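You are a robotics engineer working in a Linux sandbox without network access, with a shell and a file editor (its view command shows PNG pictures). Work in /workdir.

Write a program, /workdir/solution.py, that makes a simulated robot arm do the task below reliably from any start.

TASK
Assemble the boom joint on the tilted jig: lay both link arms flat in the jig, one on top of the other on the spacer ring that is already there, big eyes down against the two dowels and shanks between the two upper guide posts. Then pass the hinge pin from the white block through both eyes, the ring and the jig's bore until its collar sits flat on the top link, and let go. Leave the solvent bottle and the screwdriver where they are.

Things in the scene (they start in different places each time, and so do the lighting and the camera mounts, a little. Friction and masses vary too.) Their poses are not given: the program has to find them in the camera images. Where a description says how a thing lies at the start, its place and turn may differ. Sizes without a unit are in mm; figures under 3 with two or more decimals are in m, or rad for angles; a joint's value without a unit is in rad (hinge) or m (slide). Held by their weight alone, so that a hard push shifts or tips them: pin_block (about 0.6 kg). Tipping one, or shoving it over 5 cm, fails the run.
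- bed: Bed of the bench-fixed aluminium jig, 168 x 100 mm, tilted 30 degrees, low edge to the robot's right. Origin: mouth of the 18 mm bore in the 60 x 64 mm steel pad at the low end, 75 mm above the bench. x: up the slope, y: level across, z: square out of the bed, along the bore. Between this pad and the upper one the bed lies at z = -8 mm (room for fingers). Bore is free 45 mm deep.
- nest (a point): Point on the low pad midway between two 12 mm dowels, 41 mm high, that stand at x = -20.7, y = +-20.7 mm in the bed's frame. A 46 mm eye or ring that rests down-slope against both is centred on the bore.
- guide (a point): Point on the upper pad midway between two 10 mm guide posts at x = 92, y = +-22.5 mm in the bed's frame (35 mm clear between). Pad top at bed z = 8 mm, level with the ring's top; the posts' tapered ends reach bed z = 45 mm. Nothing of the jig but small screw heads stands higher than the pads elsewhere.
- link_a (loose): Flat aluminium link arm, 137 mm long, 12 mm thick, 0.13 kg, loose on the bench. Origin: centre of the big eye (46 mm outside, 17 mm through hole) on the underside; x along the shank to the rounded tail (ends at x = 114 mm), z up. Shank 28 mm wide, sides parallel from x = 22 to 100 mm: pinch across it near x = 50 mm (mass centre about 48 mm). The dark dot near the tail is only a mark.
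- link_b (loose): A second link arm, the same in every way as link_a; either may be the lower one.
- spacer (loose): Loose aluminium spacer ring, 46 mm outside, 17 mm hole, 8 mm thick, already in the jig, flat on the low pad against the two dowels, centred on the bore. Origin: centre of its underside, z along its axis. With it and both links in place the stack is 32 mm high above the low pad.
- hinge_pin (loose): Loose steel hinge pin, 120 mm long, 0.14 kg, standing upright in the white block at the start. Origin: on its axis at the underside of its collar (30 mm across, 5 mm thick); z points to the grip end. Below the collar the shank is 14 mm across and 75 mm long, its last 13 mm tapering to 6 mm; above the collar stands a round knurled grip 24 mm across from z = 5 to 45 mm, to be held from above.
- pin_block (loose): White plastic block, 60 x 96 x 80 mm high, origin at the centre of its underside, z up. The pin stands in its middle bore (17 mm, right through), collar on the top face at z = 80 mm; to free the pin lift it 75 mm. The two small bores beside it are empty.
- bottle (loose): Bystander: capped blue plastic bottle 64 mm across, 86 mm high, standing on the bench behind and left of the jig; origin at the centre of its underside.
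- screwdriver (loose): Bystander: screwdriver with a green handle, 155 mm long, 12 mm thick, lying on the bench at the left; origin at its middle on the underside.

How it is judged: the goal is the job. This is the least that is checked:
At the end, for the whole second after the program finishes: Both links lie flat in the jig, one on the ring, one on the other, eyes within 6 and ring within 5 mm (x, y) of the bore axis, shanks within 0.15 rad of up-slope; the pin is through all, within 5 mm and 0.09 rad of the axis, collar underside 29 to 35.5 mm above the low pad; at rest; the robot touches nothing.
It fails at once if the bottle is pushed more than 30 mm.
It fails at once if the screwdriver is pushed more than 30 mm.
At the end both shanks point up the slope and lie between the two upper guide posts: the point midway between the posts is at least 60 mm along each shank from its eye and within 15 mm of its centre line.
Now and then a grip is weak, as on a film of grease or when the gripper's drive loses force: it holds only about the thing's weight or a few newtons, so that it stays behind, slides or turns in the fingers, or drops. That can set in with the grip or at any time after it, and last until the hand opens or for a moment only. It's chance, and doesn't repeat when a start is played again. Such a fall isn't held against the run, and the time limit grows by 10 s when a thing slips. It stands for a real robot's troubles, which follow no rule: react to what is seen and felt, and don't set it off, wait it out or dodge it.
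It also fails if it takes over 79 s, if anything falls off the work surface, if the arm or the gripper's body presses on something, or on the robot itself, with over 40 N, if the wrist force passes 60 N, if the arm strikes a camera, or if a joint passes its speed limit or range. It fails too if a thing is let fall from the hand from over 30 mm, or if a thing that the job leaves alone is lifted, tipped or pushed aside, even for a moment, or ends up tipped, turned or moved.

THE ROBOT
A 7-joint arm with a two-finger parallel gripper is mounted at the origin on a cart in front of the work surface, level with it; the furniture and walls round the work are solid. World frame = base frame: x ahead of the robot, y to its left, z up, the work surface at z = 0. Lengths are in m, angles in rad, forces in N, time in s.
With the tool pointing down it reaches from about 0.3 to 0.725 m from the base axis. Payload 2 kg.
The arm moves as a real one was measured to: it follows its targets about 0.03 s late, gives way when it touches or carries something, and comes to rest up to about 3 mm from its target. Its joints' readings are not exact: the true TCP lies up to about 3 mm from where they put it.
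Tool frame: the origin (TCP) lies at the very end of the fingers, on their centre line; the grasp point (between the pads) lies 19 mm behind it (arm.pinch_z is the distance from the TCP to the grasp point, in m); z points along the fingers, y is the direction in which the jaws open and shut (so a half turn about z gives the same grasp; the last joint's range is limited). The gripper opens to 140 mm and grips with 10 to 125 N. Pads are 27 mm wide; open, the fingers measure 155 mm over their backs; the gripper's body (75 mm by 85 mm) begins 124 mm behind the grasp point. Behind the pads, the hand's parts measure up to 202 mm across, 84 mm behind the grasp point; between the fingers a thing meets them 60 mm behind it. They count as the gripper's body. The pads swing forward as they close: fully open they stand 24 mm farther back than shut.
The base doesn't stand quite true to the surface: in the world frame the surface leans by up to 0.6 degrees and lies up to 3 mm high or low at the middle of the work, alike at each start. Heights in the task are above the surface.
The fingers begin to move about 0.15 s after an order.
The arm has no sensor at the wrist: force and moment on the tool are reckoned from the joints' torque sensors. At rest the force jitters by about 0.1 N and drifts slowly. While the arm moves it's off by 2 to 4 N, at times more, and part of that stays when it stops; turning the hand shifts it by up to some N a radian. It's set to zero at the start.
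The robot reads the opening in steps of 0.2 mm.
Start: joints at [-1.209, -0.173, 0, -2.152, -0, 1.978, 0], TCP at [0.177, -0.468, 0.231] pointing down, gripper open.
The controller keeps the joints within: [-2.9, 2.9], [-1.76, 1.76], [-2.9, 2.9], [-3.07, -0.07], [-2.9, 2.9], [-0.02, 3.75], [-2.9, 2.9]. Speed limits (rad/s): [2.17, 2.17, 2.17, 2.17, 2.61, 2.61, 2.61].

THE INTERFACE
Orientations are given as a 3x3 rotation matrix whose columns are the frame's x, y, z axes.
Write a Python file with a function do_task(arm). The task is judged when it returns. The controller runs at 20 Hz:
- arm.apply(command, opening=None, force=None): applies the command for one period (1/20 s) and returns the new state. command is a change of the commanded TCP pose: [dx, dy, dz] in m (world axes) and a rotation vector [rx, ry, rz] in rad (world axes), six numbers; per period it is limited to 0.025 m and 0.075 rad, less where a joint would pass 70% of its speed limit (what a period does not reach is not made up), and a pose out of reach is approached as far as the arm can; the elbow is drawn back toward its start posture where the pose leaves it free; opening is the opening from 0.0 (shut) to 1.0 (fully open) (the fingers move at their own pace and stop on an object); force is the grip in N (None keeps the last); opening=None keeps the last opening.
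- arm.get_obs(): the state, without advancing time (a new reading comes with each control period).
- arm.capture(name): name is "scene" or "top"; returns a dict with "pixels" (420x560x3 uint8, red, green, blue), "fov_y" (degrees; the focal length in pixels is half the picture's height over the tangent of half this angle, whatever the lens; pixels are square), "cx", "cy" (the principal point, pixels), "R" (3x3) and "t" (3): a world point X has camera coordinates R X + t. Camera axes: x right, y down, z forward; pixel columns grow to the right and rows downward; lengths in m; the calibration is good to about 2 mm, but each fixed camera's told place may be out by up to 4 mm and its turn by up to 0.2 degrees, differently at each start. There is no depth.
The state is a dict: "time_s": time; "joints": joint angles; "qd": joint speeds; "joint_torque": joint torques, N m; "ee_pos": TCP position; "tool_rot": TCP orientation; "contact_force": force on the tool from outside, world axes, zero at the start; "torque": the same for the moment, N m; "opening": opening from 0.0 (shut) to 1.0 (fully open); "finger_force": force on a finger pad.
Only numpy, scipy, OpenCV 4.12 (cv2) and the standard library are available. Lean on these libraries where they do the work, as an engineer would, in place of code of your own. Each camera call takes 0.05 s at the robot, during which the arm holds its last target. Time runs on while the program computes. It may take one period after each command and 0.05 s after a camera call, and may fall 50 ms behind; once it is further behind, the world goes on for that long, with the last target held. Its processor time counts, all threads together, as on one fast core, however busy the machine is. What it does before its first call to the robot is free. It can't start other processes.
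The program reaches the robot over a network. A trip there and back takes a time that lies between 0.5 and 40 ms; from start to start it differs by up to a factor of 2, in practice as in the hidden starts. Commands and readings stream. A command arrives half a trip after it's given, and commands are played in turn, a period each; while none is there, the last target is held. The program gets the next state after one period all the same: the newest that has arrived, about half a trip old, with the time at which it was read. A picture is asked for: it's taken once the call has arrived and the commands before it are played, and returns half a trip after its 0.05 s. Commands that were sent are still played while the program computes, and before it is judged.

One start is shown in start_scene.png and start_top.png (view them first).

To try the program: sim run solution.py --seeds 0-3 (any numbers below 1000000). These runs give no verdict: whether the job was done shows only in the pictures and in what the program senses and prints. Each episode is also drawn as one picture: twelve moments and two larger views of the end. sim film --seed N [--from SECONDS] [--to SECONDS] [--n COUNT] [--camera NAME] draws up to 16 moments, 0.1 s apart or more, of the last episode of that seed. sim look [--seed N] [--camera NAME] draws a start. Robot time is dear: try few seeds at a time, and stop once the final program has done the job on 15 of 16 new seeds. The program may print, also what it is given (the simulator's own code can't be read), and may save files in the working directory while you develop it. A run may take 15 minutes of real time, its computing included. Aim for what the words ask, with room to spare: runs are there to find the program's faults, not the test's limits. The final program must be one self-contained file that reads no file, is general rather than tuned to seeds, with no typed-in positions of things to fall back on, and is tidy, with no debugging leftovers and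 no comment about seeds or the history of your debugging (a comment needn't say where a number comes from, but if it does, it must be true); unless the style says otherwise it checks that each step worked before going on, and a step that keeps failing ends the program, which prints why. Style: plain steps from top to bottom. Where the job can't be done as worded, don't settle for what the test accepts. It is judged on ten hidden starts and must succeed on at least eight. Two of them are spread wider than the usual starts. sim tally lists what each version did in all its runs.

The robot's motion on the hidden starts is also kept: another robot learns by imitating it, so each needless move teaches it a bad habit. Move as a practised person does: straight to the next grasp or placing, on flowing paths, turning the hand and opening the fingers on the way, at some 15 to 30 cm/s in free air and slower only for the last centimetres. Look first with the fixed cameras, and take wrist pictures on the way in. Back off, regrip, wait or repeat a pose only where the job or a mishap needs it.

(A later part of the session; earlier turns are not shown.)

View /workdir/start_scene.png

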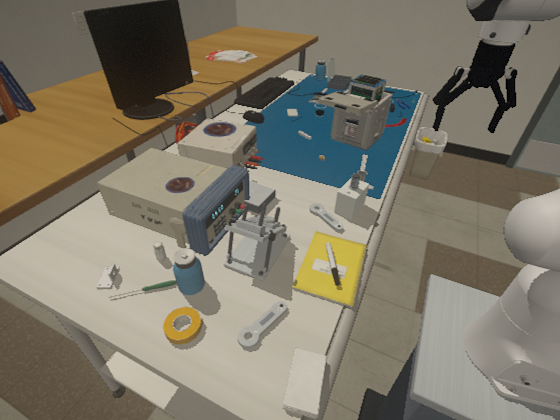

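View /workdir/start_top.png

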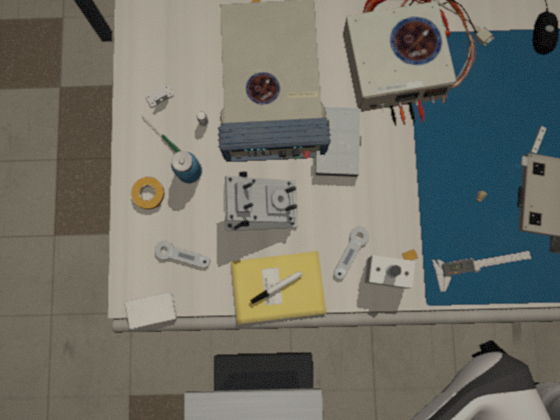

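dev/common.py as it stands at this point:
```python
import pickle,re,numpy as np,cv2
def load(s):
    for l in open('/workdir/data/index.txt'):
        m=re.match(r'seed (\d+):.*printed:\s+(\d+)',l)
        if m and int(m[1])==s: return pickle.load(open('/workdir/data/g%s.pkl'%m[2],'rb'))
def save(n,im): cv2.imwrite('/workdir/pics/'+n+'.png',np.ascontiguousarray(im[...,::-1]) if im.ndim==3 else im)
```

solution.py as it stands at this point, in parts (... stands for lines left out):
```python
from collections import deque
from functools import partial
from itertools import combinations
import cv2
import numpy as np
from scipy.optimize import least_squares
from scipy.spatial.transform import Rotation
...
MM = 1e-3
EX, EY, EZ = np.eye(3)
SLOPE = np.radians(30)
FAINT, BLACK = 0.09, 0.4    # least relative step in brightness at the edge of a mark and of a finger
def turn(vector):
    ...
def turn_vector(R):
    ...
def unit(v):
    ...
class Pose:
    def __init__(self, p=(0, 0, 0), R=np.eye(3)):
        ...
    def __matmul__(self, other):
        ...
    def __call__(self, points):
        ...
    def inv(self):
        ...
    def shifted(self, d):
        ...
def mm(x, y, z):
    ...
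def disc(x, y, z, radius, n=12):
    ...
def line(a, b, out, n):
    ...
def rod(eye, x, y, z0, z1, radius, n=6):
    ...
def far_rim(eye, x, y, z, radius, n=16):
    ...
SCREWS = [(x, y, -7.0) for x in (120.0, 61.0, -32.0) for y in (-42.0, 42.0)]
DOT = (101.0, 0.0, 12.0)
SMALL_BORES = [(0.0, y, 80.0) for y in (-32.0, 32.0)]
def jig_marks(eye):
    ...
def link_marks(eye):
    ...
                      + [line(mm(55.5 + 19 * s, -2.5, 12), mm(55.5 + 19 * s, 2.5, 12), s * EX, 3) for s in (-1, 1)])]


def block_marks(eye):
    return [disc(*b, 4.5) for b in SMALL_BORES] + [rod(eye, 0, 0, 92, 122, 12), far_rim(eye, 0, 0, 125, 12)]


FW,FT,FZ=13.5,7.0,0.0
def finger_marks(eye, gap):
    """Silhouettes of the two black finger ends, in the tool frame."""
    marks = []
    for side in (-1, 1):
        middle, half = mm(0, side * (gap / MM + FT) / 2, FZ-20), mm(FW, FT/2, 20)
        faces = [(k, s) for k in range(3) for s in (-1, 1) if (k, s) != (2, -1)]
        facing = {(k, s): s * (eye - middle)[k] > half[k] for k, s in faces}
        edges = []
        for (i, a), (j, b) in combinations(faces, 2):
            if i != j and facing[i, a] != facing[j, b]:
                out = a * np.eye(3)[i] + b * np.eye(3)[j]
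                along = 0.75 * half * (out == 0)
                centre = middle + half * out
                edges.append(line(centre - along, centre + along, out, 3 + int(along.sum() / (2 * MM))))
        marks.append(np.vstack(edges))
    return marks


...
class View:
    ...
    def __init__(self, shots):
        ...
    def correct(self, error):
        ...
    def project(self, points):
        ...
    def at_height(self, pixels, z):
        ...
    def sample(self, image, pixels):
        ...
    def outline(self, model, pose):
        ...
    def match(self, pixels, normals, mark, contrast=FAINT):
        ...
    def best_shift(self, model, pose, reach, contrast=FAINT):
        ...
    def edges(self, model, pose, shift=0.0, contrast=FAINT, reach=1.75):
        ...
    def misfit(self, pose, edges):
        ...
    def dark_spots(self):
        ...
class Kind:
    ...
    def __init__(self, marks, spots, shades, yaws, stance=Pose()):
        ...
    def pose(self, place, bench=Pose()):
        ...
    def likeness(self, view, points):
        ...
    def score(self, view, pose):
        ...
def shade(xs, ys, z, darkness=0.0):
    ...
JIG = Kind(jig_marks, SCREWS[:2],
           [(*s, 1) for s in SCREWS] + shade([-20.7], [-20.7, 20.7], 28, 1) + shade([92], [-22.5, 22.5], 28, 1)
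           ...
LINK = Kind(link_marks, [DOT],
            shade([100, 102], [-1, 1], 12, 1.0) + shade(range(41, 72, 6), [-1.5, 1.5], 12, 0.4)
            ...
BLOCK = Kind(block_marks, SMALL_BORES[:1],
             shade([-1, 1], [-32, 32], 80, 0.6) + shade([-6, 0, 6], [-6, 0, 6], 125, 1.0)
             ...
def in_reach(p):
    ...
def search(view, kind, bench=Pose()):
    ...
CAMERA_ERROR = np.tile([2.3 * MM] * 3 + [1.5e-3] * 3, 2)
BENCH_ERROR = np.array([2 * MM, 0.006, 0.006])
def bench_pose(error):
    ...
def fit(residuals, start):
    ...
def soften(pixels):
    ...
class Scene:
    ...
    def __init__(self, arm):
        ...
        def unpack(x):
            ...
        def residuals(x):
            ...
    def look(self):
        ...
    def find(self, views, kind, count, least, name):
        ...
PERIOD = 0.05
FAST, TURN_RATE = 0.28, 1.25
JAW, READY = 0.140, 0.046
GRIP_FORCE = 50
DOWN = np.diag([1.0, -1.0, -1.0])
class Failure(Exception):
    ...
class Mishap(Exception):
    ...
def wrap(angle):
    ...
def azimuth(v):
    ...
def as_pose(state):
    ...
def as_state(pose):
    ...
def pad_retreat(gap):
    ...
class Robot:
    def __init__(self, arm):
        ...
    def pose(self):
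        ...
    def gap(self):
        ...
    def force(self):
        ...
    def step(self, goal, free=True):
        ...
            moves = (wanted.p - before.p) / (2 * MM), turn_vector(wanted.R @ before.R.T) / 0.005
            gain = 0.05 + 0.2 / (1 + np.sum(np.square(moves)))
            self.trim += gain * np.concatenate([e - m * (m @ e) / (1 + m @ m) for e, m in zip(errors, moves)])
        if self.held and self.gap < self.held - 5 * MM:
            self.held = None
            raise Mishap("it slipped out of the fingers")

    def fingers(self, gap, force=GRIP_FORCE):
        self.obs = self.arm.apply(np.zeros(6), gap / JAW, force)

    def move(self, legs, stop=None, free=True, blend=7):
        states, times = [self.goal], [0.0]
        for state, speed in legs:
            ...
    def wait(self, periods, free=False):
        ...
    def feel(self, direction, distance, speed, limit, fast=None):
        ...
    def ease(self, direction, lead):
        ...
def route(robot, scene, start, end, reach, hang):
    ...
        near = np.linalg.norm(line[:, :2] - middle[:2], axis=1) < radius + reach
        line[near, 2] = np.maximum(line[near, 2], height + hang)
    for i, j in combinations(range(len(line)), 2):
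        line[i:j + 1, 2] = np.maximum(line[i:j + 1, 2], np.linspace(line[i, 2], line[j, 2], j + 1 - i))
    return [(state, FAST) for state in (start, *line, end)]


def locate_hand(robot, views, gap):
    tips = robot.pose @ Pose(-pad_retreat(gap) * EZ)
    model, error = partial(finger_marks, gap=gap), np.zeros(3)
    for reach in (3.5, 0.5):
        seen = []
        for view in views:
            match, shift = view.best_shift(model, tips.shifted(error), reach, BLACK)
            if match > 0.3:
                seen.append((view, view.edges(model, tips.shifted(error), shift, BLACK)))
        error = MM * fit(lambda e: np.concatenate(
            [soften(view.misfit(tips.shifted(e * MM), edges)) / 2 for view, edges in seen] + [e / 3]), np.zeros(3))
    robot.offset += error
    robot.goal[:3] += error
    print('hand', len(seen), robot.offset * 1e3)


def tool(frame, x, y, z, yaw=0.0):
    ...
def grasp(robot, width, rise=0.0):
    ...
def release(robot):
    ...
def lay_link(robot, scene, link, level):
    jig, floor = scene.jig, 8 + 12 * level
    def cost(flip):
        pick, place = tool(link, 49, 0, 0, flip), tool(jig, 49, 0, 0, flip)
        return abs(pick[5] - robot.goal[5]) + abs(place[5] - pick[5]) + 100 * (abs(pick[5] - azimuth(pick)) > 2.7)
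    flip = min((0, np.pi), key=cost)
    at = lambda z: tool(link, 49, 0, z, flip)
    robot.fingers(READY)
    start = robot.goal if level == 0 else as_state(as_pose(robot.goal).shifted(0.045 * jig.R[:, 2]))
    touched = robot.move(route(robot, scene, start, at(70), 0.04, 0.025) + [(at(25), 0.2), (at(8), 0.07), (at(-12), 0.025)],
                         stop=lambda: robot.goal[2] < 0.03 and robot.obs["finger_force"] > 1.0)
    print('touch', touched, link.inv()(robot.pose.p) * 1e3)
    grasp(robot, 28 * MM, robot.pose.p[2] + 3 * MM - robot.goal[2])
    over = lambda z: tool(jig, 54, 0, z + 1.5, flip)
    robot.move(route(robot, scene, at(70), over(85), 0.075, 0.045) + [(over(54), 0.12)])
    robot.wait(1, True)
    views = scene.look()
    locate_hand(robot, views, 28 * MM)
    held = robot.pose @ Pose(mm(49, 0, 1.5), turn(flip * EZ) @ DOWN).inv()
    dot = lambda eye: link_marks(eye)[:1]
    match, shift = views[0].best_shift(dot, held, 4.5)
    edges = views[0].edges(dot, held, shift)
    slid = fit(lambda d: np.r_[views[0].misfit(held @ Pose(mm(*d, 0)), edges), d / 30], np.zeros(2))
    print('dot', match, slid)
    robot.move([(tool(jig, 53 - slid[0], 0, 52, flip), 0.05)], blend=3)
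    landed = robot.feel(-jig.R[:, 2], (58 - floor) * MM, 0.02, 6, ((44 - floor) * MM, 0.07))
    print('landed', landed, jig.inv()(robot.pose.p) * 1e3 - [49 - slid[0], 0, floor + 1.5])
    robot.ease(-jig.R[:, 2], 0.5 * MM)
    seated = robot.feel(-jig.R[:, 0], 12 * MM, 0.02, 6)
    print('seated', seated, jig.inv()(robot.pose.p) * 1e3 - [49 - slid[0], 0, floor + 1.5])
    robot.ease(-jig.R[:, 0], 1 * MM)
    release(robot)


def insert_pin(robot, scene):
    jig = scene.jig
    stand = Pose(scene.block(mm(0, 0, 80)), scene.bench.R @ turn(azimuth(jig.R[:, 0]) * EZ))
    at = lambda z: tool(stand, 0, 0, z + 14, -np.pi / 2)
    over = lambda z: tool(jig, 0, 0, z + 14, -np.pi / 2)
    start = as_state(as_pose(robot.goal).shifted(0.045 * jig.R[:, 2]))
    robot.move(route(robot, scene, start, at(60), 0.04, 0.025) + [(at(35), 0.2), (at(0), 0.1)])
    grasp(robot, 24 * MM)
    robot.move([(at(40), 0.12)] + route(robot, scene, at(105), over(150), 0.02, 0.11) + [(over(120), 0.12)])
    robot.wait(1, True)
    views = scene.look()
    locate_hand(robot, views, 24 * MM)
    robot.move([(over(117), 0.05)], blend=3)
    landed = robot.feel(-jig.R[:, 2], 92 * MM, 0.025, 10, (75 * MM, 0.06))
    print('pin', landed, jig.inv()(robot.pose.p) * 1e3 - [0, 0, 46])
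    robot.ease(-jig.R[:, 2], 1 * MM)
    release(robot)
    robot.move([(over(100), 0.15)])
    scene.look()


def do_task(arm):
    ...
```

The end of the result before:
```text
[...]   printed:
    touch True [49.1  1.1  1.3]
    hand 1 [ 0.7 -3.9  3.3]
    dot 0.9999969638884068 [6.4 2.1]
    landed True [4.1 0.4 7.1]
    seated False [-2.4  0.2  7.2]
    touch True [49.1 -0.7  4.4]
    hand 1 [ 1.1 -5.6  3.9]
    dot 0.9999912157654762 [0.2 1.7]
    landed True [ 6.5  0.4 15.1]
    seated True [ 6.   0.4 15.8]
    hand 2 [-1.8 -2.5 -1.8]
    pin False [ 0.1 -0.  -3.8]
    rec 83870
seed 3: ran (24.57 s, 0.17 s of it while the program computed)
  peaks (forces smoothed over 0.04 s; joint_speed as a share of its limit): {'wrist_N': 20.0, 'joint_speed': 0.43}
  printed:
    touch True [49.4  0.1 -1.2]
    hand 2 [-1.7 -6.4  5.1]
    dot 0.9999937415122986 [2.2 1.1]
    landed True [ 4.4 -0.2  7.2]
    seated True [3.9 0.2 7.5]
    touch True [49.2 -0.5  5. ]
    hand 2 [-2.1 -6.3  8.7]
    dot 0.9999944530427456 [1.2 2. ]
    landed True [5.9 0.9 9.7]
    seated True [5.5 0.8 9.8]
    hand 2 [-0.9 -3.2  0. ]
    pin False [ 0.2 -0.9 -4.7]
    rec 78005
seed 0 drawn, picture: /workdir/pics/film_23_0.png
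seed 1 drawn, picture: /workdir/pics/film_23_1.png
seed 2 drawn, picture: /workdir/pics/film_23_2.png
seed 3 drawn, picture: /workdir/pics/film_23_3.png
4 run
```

```bash
cd /workdir/dev; cat > a4.py <<'E'
from common import *
import sys;sys.path.insert(0,'..')
from solution import *
np.set_printoptions(precision=1,suppress=True,linewidth=170)
def R(k): return pickle.load(open('/workdir/data/r%s.pkl'%k,'rb'))
def view(d,i):
    n,c,o=d['pics'][i];v=View([c]);v.correct(d['cam'][int(n=='scene')]);return v,o
def crop(d,i,h=25,sc=6,marks=True,at=None):
    v,o=view(d,i);T=Pose(o['ee_pos'],o['tool_rot']);w=o['opening']*.14+.0025
    c=v.project(T(mm(0,0,-10)) if at is None else at).astype(int)
    im=cv2.getRectSubPix(v.rgb,(2*h+1,2*h+1),tuple(map(float,c)));im=cv2.resize(im,None,fx=sc,fy=sc,interpolation=cv2.INTER_CUBIC)
    im=(255*(im/255.)**.7).astype(np.uint8)
    if marks:
        for u in v.outline(lambda e:finger_marks(e,w),T)[1]: cv2.circle(im,tuple(((u-c+h+.5)*sc).astype(int)),1,(255,0,0),-1)
    return im
def dump(d,t0,t1,step=1,F=None):
    F=Pose(*d['jig']) if F is None else F
    for o,g,off,trim,op in d['log'][::step]:
        if t0<=o['time_s']<=t1: print('%5.2f'%o['time_s'],F.inv()(o['ee_pos']+off)*1e3,(o['ee_pos']+off-g[:3])@F.R*1e3,trim[:3]@F.R*1e3,'F',o['contact_force']@F.R,'op %.1f ff %.1f'%(o['opening']*140,o['finger_force']))
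if __name__=='__main__':
    rows=[]
    for k in sys.argv[1:]:
        d=R(k);r=[crop(d,i) for i in range(2,min(8,len(d['pics'])))];r+=[r[0]*0]*(6-len(r));rows.append(np.hstack(r))
    save('z1',np.vstack(rows))
E
python3 a4.py 12664 86189 83870 78005; python3 -c "
from a4 import *
d=R('86189');dump(d,19.3,23,1,Pose())"; sim film --seed 1 --from 19.5 --n 12
```

View /workdir/pics/z1.png

```text
19.34 [ 457.  -335.4  124.7] [-2.5  1.1  6.1] [-0.8  1.  -0.7] F [ 2.5  7.5 -0.5] op 46.1 ff 0.0
19.39 [ 457.8 -335.2  116.9] [-1.7  1.2  3.5] [-0.6  0.9 -0.7] F [ 2.9  4.8 -2. ] op 46.1 ff 0.0
19.44 [ 458.8 -335.3  110.7] [-0.7  1.1  2.3] [-0.5  0.8 -0.7] F [ 1.3  5.  -1.3] op 46.1 ff 0.0
19.49 [ 459.4 -335.7  106.2] [-0.1  0.7  2.6] [-0.5  0.7 -0.7] F [1.8 4.9 0.5] op 46.1 ff 0.0
19.54 [ 459.6 -335.9  102.7] [0.1 0.5 3.3] [-0.4  0.7 -0.6] F [ 1.1  5.8 -0.9] op 46.1 ff 0.0
19.59 [ 459.4 -335.9   99.4] [-0.1  0.5  3.2] [-0.5  0.6 -0.6] F [ 1.   6.2 -0. ] op 46.1 ff 0.0
19.64 [ 459.1 -335.7   96.3] [-0.4  0.6  2. ] [-0.4  0.6 -0.6] F [ 0.3  7.3 -0.2] op 46.1 ff 0.0
19.69 [ 459.  -335.8   93.6] [-0.5  0.6  0.2] [-0.4  0.5 -0.6] F [-1.1  5.8  0. ] op 46.1 ff 0.0
19.74 [ 459.1 -336.    92. ] [-0.4  0.4 -1.2] [-0.3  0.3 -0.5] F [ 0.1  5.4 -1.7] op 46.1 ff 0.0
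19.79 [ 459.2 -336.2   91.6] [-0.2  0.2 -1.6] [-0.2  0.3 -0.2] F [ 0.6  5.1 -1.4] op 46.1 ff 0.0
19.84 [ 459.6 -336.5   92.1] [ 0.2 -0.2 -1.1] [-0.1  0.2  0.2] F [ 0.5  4.9 -1.1] op 46.1 ff 0.0
19.89 [ 460.3 -336.9   92.7] [ 0.8 -0.5 -0.5] [-0.1  0.2  0.2] F [ 1.3  5.  -1.2] op 46.1 ff 0.0
19.94 [ 460.6 -337.1   93.1] [ 1.2 -0.7 -0.1] [-0.1  0.2  0.2] F [ 1.7  5.1 -0.2] op 46.1 ff 0.0
19.99 [ 460.6 -337.    93.2] [ 1.2 -0.7 -0. ] [-0.1  0.2  0.2] F [ 1.5  5.2 -0.5] op 42.0 ff 0.0
20.04 [ 460.5 -337.2   93.3] [ 1.1 -0.9  0.1] [-0.1  0.2  0.2] F [ 1.   5.7 -0.3] op 30.0 ff 1.8
20.09 [ 460.8 -338.9   94.1] [ 1.4 -2.5  0.9] [-0.1  0.2  0.2] F [ 1.3  3.9 -1.7] op 21.8 ff 50.7
20.14 [ 460.3 -338.6   94. ] [ 0.8 -2.3  0.8] [-0.1  0.2  0.2] F [1.3 6.1 0. ] op 21.8 ff 51.2
20.19 [ 460.3 -338.4   94. ] [ 0.9 -2.1  0.5] [-0.1  0.2  0.2] F [1.  5.8 1. ] op 21.8 ff 51.2
20.24 [ 460.4 -338.2   94. ] [ 1.  -1.8 -0.4] [-0.4  0.7  0. ] F [0.7 5.2 0.3] op 21.8 ff 51.2
20.29 [ 460.3 -337.9   94. ] [ 0.9 -1.5 -2.6] [-0.6  1.1 -0.1] F [ 1.3  5.9 -2.4] op 21.8 ff 51.0
20.34 [ 459.7 -337.1   94.3] [ 0.3 -0.8 -6.1] [-0.7  1.3 -0.1] F [ 1.7  5.2 -4.8] op 22.9 ff 21.0
20.39 [ 459.7 -337.2   96.3] [ 0.3 -0.8 -9.1] [-0.7  1.4 -0. ] F [ 2.5  7.3 -3.7] op 23.7 ff 5.0
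20.44 [ 459.7 -337.2  100.8] [  0.2  -0.8 -10.4] [-0.7  1.5  0. ] F [ 3.   5.8 -2.9] op 23.7 ff 3.7
20.49 [ 459.8 -337.2  107.7] [ 0.3 -0.8 -9.6] [-0.7  1.5  0.1] F [ 1.   5.7 -2.1] op 23.7 ff 3.1
20.54 [ 459.9 -337.1  115.9] [ 0.4 -0.7 -8.1] [-0.8  1.6  0.1] F [3.7 5.9 1.2] op 23.7 ff 2.5
20.59 [ 459.8 -337.   124.1] [ 0.3 -0.5 -7.6] [-0.8  1.6  0.1] F [1.9 5.5 0.8] op 23.7 ff 1.7
20.64 [ 459.7 -337.   132.1] [ 0.2 -0.5 -9.3] [-0.8  1.7  0.1] F [0.9 5.4 0.7] op 22.6 ff 0.0
20.69 [ 459.6 -337.1  140.4] [  0.   -0.6 -12.6] [-0.8  1.7  0.1] F [-0.1  5.4  0.7] op 3.3 ff 0.0
picture: /workdir/dev/pics/part_0_1.png
```

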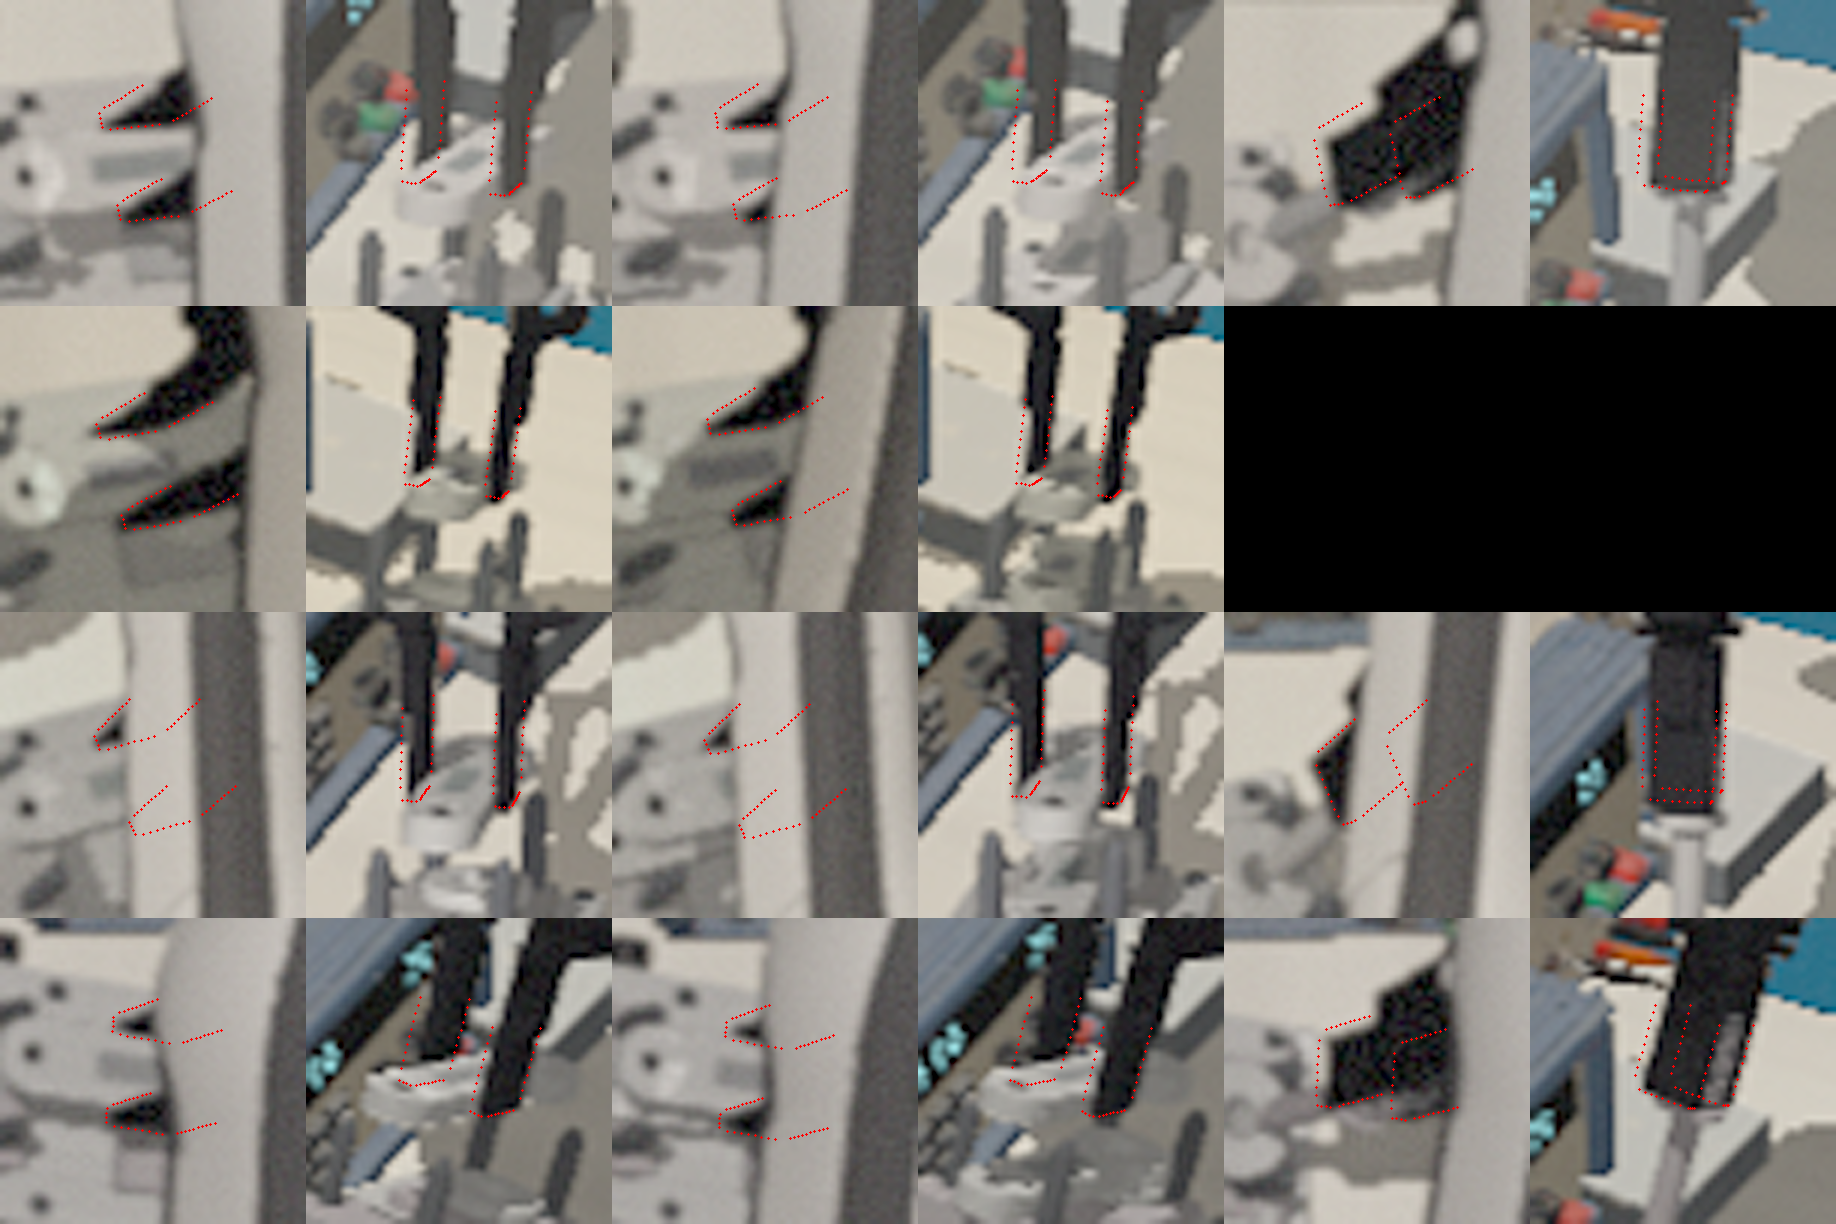

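```bash
cd /workdir/dev; cat > a5.py <<'E'
from a4 import *
import solution as S
items=[]
for k in sys.argv[1:]:
    d=R(k)
    for i in range(2,min(8,len(d['pics'])),2):
        (v,o),(w,_)=view(d,i),view(d,i+1);items.append((k,i,(v,w),Pose(o['ee_pos'],o['tool_rot']),.028 if i<6 else .024))
def model(gap,link):
    def m(eye):
        ms=finger_marks(eye,gap)
        return [a[a[:,0,2]<-.013] if link else a for a in ms]
    return m
def dp(pts,gap,g):
    q=pts.copy();q[:,0]+=np.sign(q[:,0])*g[0]*MM*(abs(q[:,0])>(S.FW-.01)*MM)
    outer=abs(q[:,1])>gap/2+(S.FT-.01)*MM;inner=abs(q[:,1])<gap/2+1e-5
    q[:,1]+=np.sign(q[:,1])*MM*(outer*(g[1]-g[3]*q[:,2]/.02)+inner*g[2]);return q
E=np.zeros((len(items),3));g=np.zeros(8)
for reach in(3.5,.5,.5):
    seen=[]
    for j,(k,i,vs,T,gap) in enumerate(items):
        for c,v in enumerate(vs):
            m=model(gap,i<6);s,sh=v.best_shift(m,T.shifted(E[j]*MM),reach,BLACK)
            if reach==.5: print(k,i,c,'%.2f'%s,end=' | ')
            if s>.3: seen.append((j,c,v,v.edges(m,T.shifted(E[j]*MM),sh,BLACK)))
    def f(x):
        E=x[8:].reshape(-1,3)
        return np.concatenate([soften(v.misfit(items[j][3].shifted(E[j]*MM),(dp(e[0],items[j][4],x[4*c:4*c+4]),e[1],e[2]))) for j,c,v,e in seen]+[x[8:]/3,x[:8]/3])
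    x=fit(f,np.r_[g,E.ravel()]);g=x[:8];E=x[8:].reshape(-1,3)
    print('\n',g,np.std(f(x))/2)
for it,e in zip(items,E): print(it[:2],e)
E
python3 a5.py 12664 86189 83870 78005; python3 -c "
from a4 import *
d=R('12664');dump(d,22.5,25,2)"
```

View /workdir/pics/film_23_2.png

```text

 [-0.7 -1.7 -0.6  0.4 -0.4 -3.  -0.6  1.4] 0.4120526591455072
12664 2 0 0.65 | 12664 2 1 0.68 | 12664 4 0 0.23 | 12664 4 1 0.78 | 12664 6 0 0.69 | 12664 6 1 0.61 | 86189 2 0 0.98 | 86189 2 1 0.99 | 86189 4 0 0.72 | 86189 4 1 0.99 | 83870 2 0 0.02 | 83870 2 1 0.87 | 83870 4 0 -0.08 | 83870 4 1 0.95 | 83870 6 0 0.32 | 83870 6 1 0.83 | 78005 2 0 0.43 | 78005 2 1 0.92 | 78005 4 0 0.41 | 78005 4 1 0.90 | 78005 6 0 0.63 | 78005 6 1 0.75 | 
 [-0.8 -2.1 -0.8  0.9 -0.4 -3.6 -0.6  1.7] 0.38795310576998365
12664 2 0 0.64 | 12664 2 1 0.69 | 12664 4 0 0.34 | 12664 4 1 0.78 | 12664 6 0 0.68 | 12664 6 1 0.61 | 86189 2 0 0.98 | 86189 2 1 0.99 | 86189 4 0 0.71 | 86189 4 1 0.99 | 83870 2 0 0.03 | 83870 2 1 0.87 | 83870 4 0 -0.03 | 83870 4 1 0.95 | 83870 6 0 0.32 | 83870 6 1 0.83 | 78005 2 0 0.43 | 78005 2 1 0.92 | 78005 4 0 0.40 | 78005 4 1 0.91 | 78005 6 0 0.63 | 78005 6 1 0.74 | 
 [-0.7 -2.1 -0.8  0.7 -0.4 -3.4 -0.6  1.6] 0.3804151682277774
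('12664', 2) [-3.2 -1.3 -0.3]
('12664', 4) [-1.9 -4.1 -2.1]
('12664', 6) [-2.2 -2.2 -3.7]
('86189', 2) [-1.6  0.6  0.5]
('86189', 4) [-2.2  1.3  1.1]
('83870', 2) [-1.2 -0.   0.2]
('83870', 4) [-0.9 -0.3  0. ]
('83870', 6) [-2.4  3.5 -3. ]
('78005', 2) [-1.  -2.4 -1.4]
('78005', 4) [-1.9 -1.1 -0.7]
('78005', 6) [-1.3 -1.5 -2.1]
22.52 [ 0.2  0.5 54.3] [0.2 0.5 1.6] [ 2.4 -0.6  0.5] F [-1.2  7.4 -0.5] op 22.6 ff 29.0
22.62 [ 0.2  0.4 51.3] [0.2 0.4 1.1] [ 2.4 -0.8  0.5] F [-2.8  8.6 -0.1] op 22.6 ff 29.0
22.72 [ 0.2  0.2 50.1] [0.2 0.2 2.3] [ 2.3 -0.9  0.5] F [-4.   7.8 -0.2] op 22.6 ff 29.0
22.82 [ 0.2  0.3 47.8] [0.2 0.3 2.5] [ 2.2 -1.   0.2] F [-0.8  7.8  0.2] op 22.6 ff 29.0
22.92 [ 0.1  0.2 44.3] [0.1 0.2 1.5] [ 2.2 -1.1 -0.1] F [-1.5  8.5  0.7] op 22.6 ff 29.0
23.02 [ 0.  -0.1 41.2] [ 0.  -0.1  1. ] [ 2.1 -1.1 -0.1] F [-2.8  8.8  2.1] op 22.6 ff 29.0
23.12 [-0.  -0.1 39.2] [-0.  -0.1  0.2] [ 2.1 -1.1 -0.1] F [-3.2  9.2  4.2] op 22.6 ff 29.4
23.22 [-0.2 -0.4 39.1] [-0.2 -0.4  0.1] [ 2.1 -1.1 -0.1] F [-2.7  9.1  1.2] op 22.6 ff 29.1
23.32 [-0.2 -0.4 39.1] [-0.2 -0.4  0.1] [ 2.1 -1.1 -0.1] F [-2.8  8.9  1.2] op 22.6 ff 29.1
23.42 [ 0.1 -0.7 39.2] [ 0.1 -0.7  0.1] [ 2.1 -1.1 -0.1] F [-1.9  9.   2.4] op 40.9 ff 0.0
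23.52 [ 0.2 -0.8 39.2] [ 0.2 -0.8  0.2] [ 2.1 -1.1 -0.1] F [-1.5  9.2  2.3] op 46.1 ff 0.0
23.62 [ 0.2 -0.8 39.3] [ 0.2 -0.8 -1.2] [ 2.1 -0.9 -0.1] F [-2.2  9.6  1.7] op 46.1 ff 0.0
23.72 [ 0.3 -1.9 41.6] [ 0.3 -1.9 -6.4] [ 2.  -0.6 -0.1] F [-2.2  9.3  1. ] op 46.1 ff 0.0
23.82 [ 0.7 -2.4 51.8] [ 0.7 -2.4 -9.8] [ 2.  -0.3 -0.1] F [-1.6  7.6 -0.8] op 46.1 ff 0.0
23.92 [ 0.4 -1.7 69.7] [ 0.4 -1.7 -6.9] [ 1.9  0.  -0. ] F [-0.9  8.   0.7] op 46.1 ff 0.0
24.02 [ 0.6 -0.8 86.8] [ 0.6 -0.8 -4.8] [ 1.8  0.2 -0. ] F [-2.4  7.3  1.7] op 46.1 ff 0.0
24.12 [  0.9  -0.5 100.3] [ 0.9 -0.5 -4.8] [ 1.7  0.3 -0.1] F [0.1 7.7 2.7] op 46.1 ff 0.0
24.22 [  1.4  -0.3 111.7] [ 1.4 -0.3 -0.8] [ 1.6  0.3 -0.1] F [-1.2  6.9  3.2] op 46.1 ff 0.0
24.32 [  1.4   0.2 116.7] [1.4 0.2 2.7] [ 1.1  0.4 -0.6] F [-2.   8.9  4.1] op 46.1 ff 0.0
```

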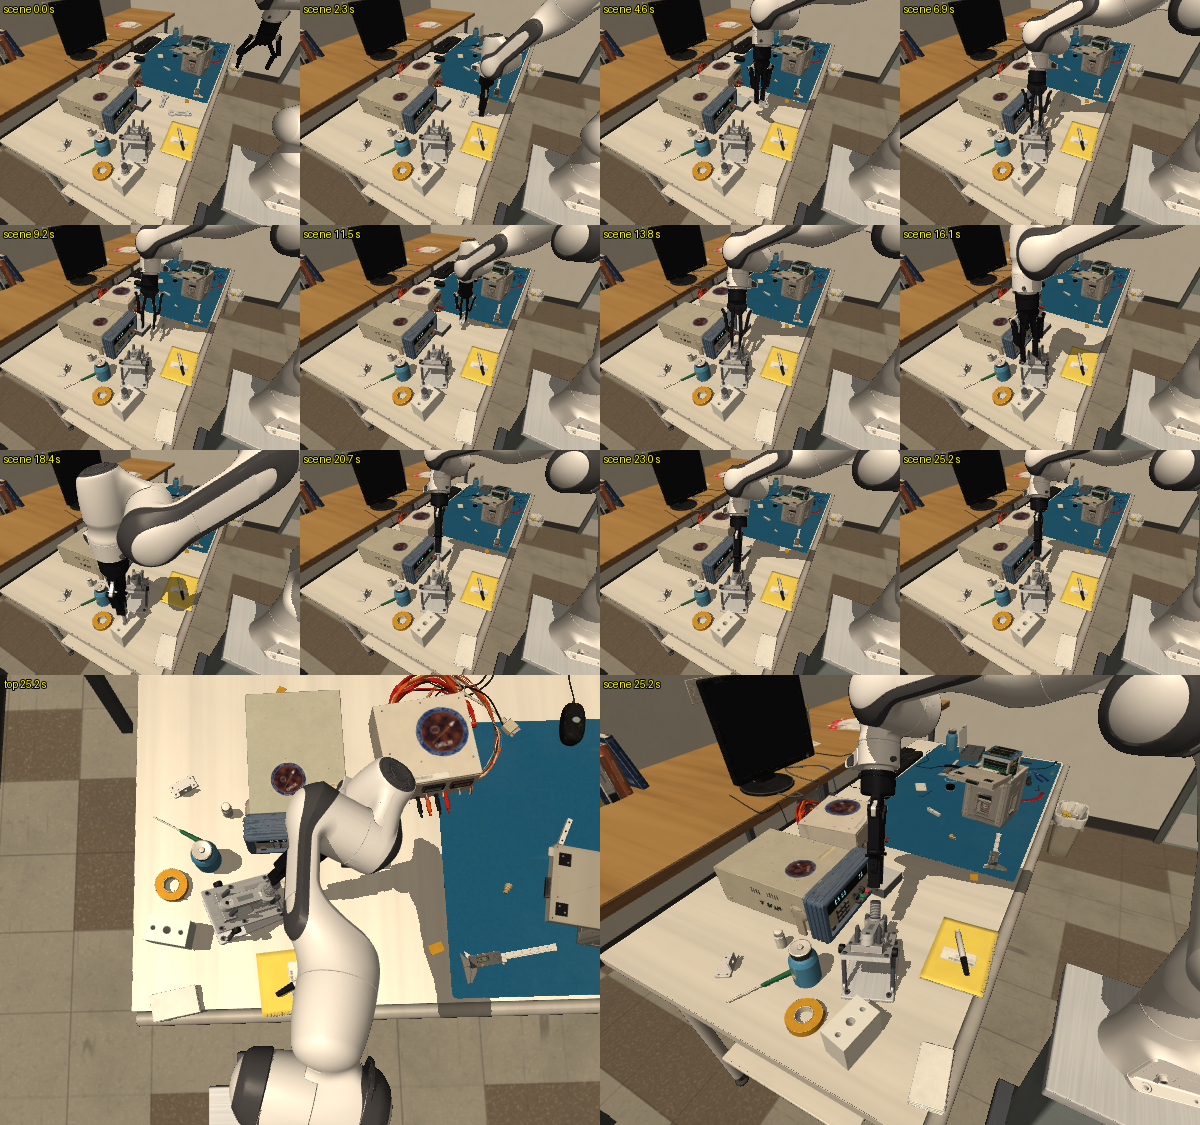

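```bash
cd /workdir; python3 - <<'E'
s=open('solution.py').read()
s=s.replace("FW,FT,FZ=13.5,7.0,0.0","FW,FT,FZ=13.0,5.5,0.0")
s=s.replace("def finger_marks(eye, gap):","def finger_marks(eye, gap, ends):")
s=s.replace("marks.append(np.vstack(edges))","edges = np.vstack(edges)\n        marks.append(edges if ends else edges[edges[:, 0, 2] < -13 * MM])")
a=s.index('def locate_hand');b=s.index('def tool(')
s=s[:a]+'''def locate_hand(robot, scene, views, with_pin):
    gap, axes = robot.gap + 1 * MM, scene.jig.R.T[:2] if with_pin else scene.jig.R.T[1:2]
    tips = lambda error: robot.pose.shifted(error @ axes * MM)
    error = np.zeros(len(axes))
    for reach in (3.5, 0.5):
        seen = []
        for view, ends in zip(views, (True, False)):
            model = partial(finger_marks, gap=gap, ends=ends)
            match, shift = view.best_shift(model, tips(error), reach, BLACK)
            if match > 0.2 and (with_pin or not ends):
                seen.append((view, view.edges(model, tips(error), shift, BLACK)))
        error = fit(lambda e: np.concatenate([soften(view.misfit(tips(e), edges)) for view, edges in seen] + [e / 3]), error)
    robot.recalibrate(error @ axes * MM)
    print('hand', len(seen), error, robot.offset * 1e3)


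'''+s[b:]
s=s.replace("    def fingers(self","""    def recalibrate(self, error):
        self.offset += error
        self.goal[:3] += error

    def fingers(self""")
s=s.replace("locate_hand(robot, views, 28 * MM)","locate_hand(robot, scene, views, False)").replace("locate_hand(robot, views, 24 * MM)","locate_hand(robot, scene, views, True)")
s=s.replace("    grasp(robot, 28","    robot.recalibrate(-(link.inv()(robot.pose.p)[2] + pad_retreat(READY)) * EZ)\n    grasp(robot, 28")
s=s.replace("    robot.ease(-jig.R[:, 2], 0.5","    robot.recalibrate(((floor + 1.5) * MM - jig.inv()(robot.pose.p)[2]) * jig.R[:, 2])\n    robot.ease(-jig.R[:, 2], 0.5")
s=s.replace("92 * MM, 0.025","95 * MM, 0.025")
open('solution.py','w').write(s)
s=s.replace("    robot.ease(-jig.R[:, 2], 1 * MM)\n","""    robot.ease(-jig.R[:, 2], -4 * MM)
    g=robot.goal.copy()
    for k in (0,1):
        out=[]
        for sg in (1,-1):
            robot.move([(g+np.r_[jig.R[:,k]*sg*.009,0,0,0],.03)],free=False);robot.wait(2)
            out.append(jig.inv()(robot.pose.p)[k]*1e3)
            robot.move([(g,.05)],free=False)
        print('probe',k,np.array(out),'%.1f'%np.mean(out))
""")
open('dev/probe.py','w').write(s)
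E
cat >> dev/rec.py <<'E'
        ff=np.array([o['finger_force'] for o,*_ in r.log]);op=np.array([o['opening']*140 for o,*_ in r.log]);t=np.array([o['time_s'] for o,*_ in r.log])
        cmd=None;since=0;bad=[]
        for i,l in enumerate(r.log):
            if l[4] is not None: cmd=l[4];since=i
            if cmd==0 and i-since>8 and ff[i]<42: bad.append(i)
        if bad: print('WEAK',' '.join('%.2f:%.0f/%.1f'%(t[i],ff[i],op[i]) for j,i in enumerate(bad) if j<14 or j%10==0))
E
cat dev/probe.py dev/rec.py > dev/run.py; sim run dev/run.py --seeds 4-11 | grep -v drawn; cd dev;  python3 -c "
from a4 import *
d=R('12664');print([(round(o['time_s'],2),round(o['finger_force']),round(o['opening']*140,1)) for o,*_ in d['log'] if 17<o['time_s']<22.5])"
```

```text
seed 4: ran (32.17 s, 0.17 s of it while the program computed)
  peaks (forces smoothed over 0.04 s; joint_speed as a share of its limit): {'wrist_N': 12.89, 'joint_speed': 0.41}
  printed:
    touch True [49.4  0.6 -0.5]
    hand 1 [4.6] [-4.4 -1.4 -1. ]
    dot 0.9999911412596703 [-0.9  0.2]
    landed True [ 3.8 -0.4  1.5]
    seated False [1.8 0.4 0.4]
    touch True [48.9 -0.5 -2.4]
    hand 1 [-0.] [-4.6 -0.7 -1.5]
    dot 0.9999889507889748 [-2.5 -0.8]
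    landed True [ 4.  -0.4 -0.6]
    seated False [0.7 0.6 0.3]
    hand 2 [-1.7  0.9] [-4.9 -2.6 -1.8]
    pin True [ 0.1 -0.2 -2. ]
    probe 0 [ 4.4 -2.1] 1.1
    probe 1 [ 1.8 -4.8] -1.5
    rec 04114
seed 5: ran (33.29 s, 0.14 s of it while the program computed)
  peaks (forces smoothed over 0.04 s; joint_speed as a share of its limit): {'wrist_N': 8.47, 'joint_speed': 0.61}
  printed:
    touch True [49.7  0.1 -0.2]
    hand 1 [1.1] [-1.1 -0.2 -1.3]
    dot 0.9999950900673866 [-0.8 -1.1]
    landed True [ 3.5 -0.6 -0.8]
    seated True [0.6 1.  0.2]
    touch True [49.  -0.8 -0.2]
    hand 1 [-0.6] [-0.3 -0.5 -2. ]
    dot 0.9999288357794285 [-5.  -0.2]
    landed True [ 3.3  0.4 -1. ]
    seated False [0.  0.1 0.2]
    hand 2 [-1.  -0.2] [ 0.  -1.8 -1.6]
    pin True [ 0.2 -0.   0.6]
    probe 0 [ 4.8 -1.9] 1.5
    probe 1 [ 2.4 -4.7] -1.2
    rec 65071
seed 6: ran (31.42 s, 0.12 s of it while the program computed)
  peaks (forces smoothed over 0.04 s; joint_speed as a share of its limit): {'wrist_N': 15.0, 'joint_speed': 0.46}
  printed:
    touch True [49.5 -0.6 -0.7]
    hand 1 [0.4] [-0.4 -0.  -0.8]
    dot 0.9998460784554482 [-5.8 -0.4]
    landed True [ 3.7 -0.4 -1.1]
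    seated True [0.3 1.3 0.3]
    touch True [48.8  0.2 -0.7]
    hand 1 [-0.2] [-0.2 -0.6 -0.8]
    dot 0.9999202564358711 [ 1.4 -0.3]
    landed True [ 4.  -0.5 -1. ]
    seated True [0.6 1.  0.2]
    hand 2 [-0.8  0.6] [-0.6 -1.8 -0.3]
    pin True [-0.1 -0.2 -1.3]
    probe 0 [ 4.7 -1.8] 1.5
    probe 1 [ 2.3 -4.3] -1.0
    rec 87097
seed 7: ran (29.53 s, 0.19 s of it while the program computed)
  peaks (forces smoothed over 0.04 s; joint_speed as a share of its limit): {'wrist_N': 10.58, 'joint_speed': 0.67}
  printed:
    touch True [49.5 -1.   9.5]
    hand 1 [2.2] [ -2.   -0.9 -11. ]
    dot 0.9999862313270569 [ 0.6 -1.4]
    landed False [ 4.3  0.3 -7. ]
    seated False [-4.   0.2 -0.3]
    touch True [ 48.8  -0.7 -11.1]
    hand 1 [0.8] [-1.4 -4.5  4.5]
    dot 0.9999749846756458 [-0.8  2.2]
    landed True [ 3.2 -0.7 28.7]
    seated False [-7.1  0.   1.1]
    hand 2 [-12.9  -4.5] [  1.3   0.9 -26.7]
    pin True [-2.6 -1.2 52.6]
    probe 0 [ 8.4 -9.7] -0.6
    probe 1 [ 9.5 -9.2] 0.1
    rec 44619
    WEAK 13.93:39/25.9 13.97:11/27.4
seed 8: ran (32.57 s, 0.17 s of it while the program computed)
  peaks (forces smoothed over 0.04 s; joint_speed as a share of its limit): {'wrist_N': 11.91, 'joint_speed': 0.59}
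  printed:
    touch True [49.2 -0.7 -0.4]
    hand 1 [1.6] [-1.5 -0.5 -1.1]
    dot 0.9999957010149956 [-4.4 -1.5]
    landed True [ 3.9 -0.5 -1.6]
    seated True [-0.   1.4  0.3]
    touch True [49.4 -0.9  0.5]
    hand 1 [-0.7] [-0.6 -1.  -1.8]
    dot 0.999993771314621 [-4.9 -0.3]
    landed True [ 3.4 -0.  -1.1]
    seated True [1.2 0.5 0.3]
    hand 2 [-1.1  0.3] [-0.4 -2.5 -1.4]
    pin True [-0.1 -0.5  0.3]
    probe 0 [ 4.7 -1.9] 1.4
    probe 1 [ 2.9 -4.3] -0.7
    rec 07702
seed 9: ran (31.04 s, 0.15 s of it while the program computed)
  peaks (forces smoothed over 0.04 s; joint_speed as a share of its limit): {'wrist_N': 11.36, 'joint_speed': 0.51}
  printed:
    touch True [48.9 -1.2  0.8]
    hand 1 [1.7] [-1.7  0.1 -2.3]
    dot 0.9999797828495502 [-1.3 -1. ]
    landed True [ 3.9 -0.6 -0.3]
    seated False [0.5 1.6 0.4]
    touch True [48.9 -0.1 -1.3]
    hand 1 [0.4] [-2.2 -0.1 -2.3]
    dot 0.9999954551458359 [ 1.  -1.3]
    landed True [ 4.1 -0.5 -0.7]
    seated True [0.7 1.8 0.3]
    hand 2 [-1.2 -1.2] [-1.  -1.5 -2.3]
    pin True [-0.3 -0.8 -0.2]
    probe 0 [ 3.8 -2.5] 0.7
    probe 1 [ 1.5 -5.4] -1.9
    rec 12272
seed 10: ran (32.63 s, 0.14 s of it while the program computed)
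  peaks (forces smoothed over 0.04 s; joint_speed as a share of its limit): {'wrist_N': 11.55, 'joint_speed': 0.48}
  printed:
    touch True [49.9  0.   0.1]
    hand 1 [2.3] [-2.3 -0.  -1.7]
    dot 0.9998899921774864 [ 1.9 -0.4]
    landed True [ 3.6 -0.6 -0.6]
    seated False [-0.2  0.8  0.2]
    touch True [48.3 -0.2 -2. ]
    hand 1 [-0.7] [-1.6 -0.3 -0.7]
    dot 0.9998715929687023 [2.2 1. ]
    landed True [ 3.9 -0.9 -0. ]
    seated True [0.7 0.3 0.3]
    hand 2 [1.3 0.1] [-1.7  0.8 -0. ]
    pin True [ 0.4 -0.5 -0.3]
    probe 0 [ 5.3 -1.2] 2.1
    probe 1 [ 2.4 -4.4] -1.0
    rec 13032
seed 11: ran (32.86 s, 0.14 s of it while the program computed)
  peaks (forces smoothed over 0.04 s; joint_speed as a share of its limit): {'wrist_N': 12.05, 'joint_speed': 0.64}
  printed:
    touch True [50.   0.1 -0.1]
    hand 1 [7.4] [-7.4  0.4 -1.5]
    dot 0.9999939426779747 [ 0.3 -0.4]
    landed True [4.7 0.9 5.2]
    seated True [3.  1.6 0.5]
    touch True [49.3  0.6 -5.9]
    hand 1 [0.6] [-7.9  3.  -1.6]
    dot 0.9999833106994629 [-5.3 -2.5]
    landed False [ 4.   0.2 -2.3]
    seated False [0.4 2.4 0.3]
    hand 2 [-4.5 -2.8] [-5.4 -2.2 -1.8]
    pin True [ 0.2 -1.4 -1.6]
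    probe 0 [ 4.2 -2.2] 1.0
    probe 1 [ 0.8 -6. ] -2.6
    rec 76189
    WEAK 3.37:13/27.2 3.42:10/27.4
8 run
[(17.04, 0, 46.1), (17.09, 0, 46.1), (17.14, 0, 46.1), (17.19, 0, 46.1), (17.24, 0, 46.1), (17.29, 0, 46.1), (17.34, 0, 46.1), (17.39, 0, 46.1), (17.44, 0, 46.1), (17.49, 0, 46.1), (17.54, 0, 46.1), (17.59, 0, 46.1), (17.64, 0, 46.1), (17.69, 0, 46.1), (17.74, 0, 46.1), (17.79, 0, 46.1), (17.84, 0, 46.1), (17.89, 0, 46.1), (17.94, 0, 46.1), (17.99, 0, 46.1), (18.04, 0, 46.1), (18.09, 0, 40.1), (18.14, 2, 27.9), (18.19, 50, 21.8), (18.24, 50, 21.8), (18.29, 50, 21.8), (18.34, 50, 21.8), (18.39, 50, 21.8), (18.44, 49, 21.8), (18.49, 49, 21.8), (18.54, 49, 21.8), (18.59, 49, 21.8), (18.64, 49, 21.8), (18.69, 49, 21.8), (18.74, 49, 21.8), (18.79, 49, 21.8), (18.84, 50, 21.8), (18.89, 50, 21.8), (18.94, 36, 22.4), (18.99, 30, 22.6), (19.04, 29, 22.6), (19.09, 29, 22.6), (19.14, 29, 22.6), (19.19, 29, 22.6), (19.24, 29, 22.6), (19.29, 29, 22.6), (19.34, 29, 22.6), (19.39, 29, 22.6), (19.44, 29, 22.6), (19.49, 29, 22.6), (19.54, 29, 22.6), (19.59, 29, 22.6), (19.64, 29, 22.6), (19.69, 29, 22.6), (19.74, 29, 22.6), (19.79, 29, 22.6), (19.84, 29, 22.6), (19.89, 29, 22.6), (19.94, 29, 22.6), (19.99, 29, 22.6), (20.04, 29, 22.6), (20.09, 29, 22.6), (20.14, 29, 22.6), (20.19, 29, 22.6), (20.24, 29, 22.6), (20.29, 29, 22.6), (20.34, 29, 22.6), (20.39, 29, 22.6), (20.44, 29, 22.6), (20.49, 29, 22.6), (20.54, 29, 22.6), (20.59, 29, 22.6), (20.64, 29, 22.6), (20.69, 29, 22.6), (20.74, 29, 22.6), (20.92, 29, 22.6), (20.97, 29, 22.6), (21.02, 29, 22.6), (21.07, 29, 22.6), (21.12, 29, 22.6), (21.17, 29, 22.6), (21.22, 29, 22.6), (21.27, 29, 22.6), (21.32, 29, 22.6), (21.37, 29, 22.6), (21.42, 29, 22.6), (21.47, 29, 22.6), (21.52, 29, 22.6), (21.57, 29, 22.6), (21.62, 29, 22.6), (21.67, 29, 22.6), (21.72, 29, 22.6), (21.77, 29, 22.6), (21.82, 29, 22.6), (21.87, 29, 22.6), (21.92, 29, 22.6), (21.97, 29, 22.6), (22.02, 29, 22.6), (22.07, 29, 22.6), (22.12, 29, 22.6), (22.17, 29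, 22.6), (22.22, 29, 22.6), (22.27, 29, 22.6), (22.32, 29, 22.6), (22.37, 29, 22.6), (22.42, 29, 22.6), (22.47, 29, 22.6)]
```

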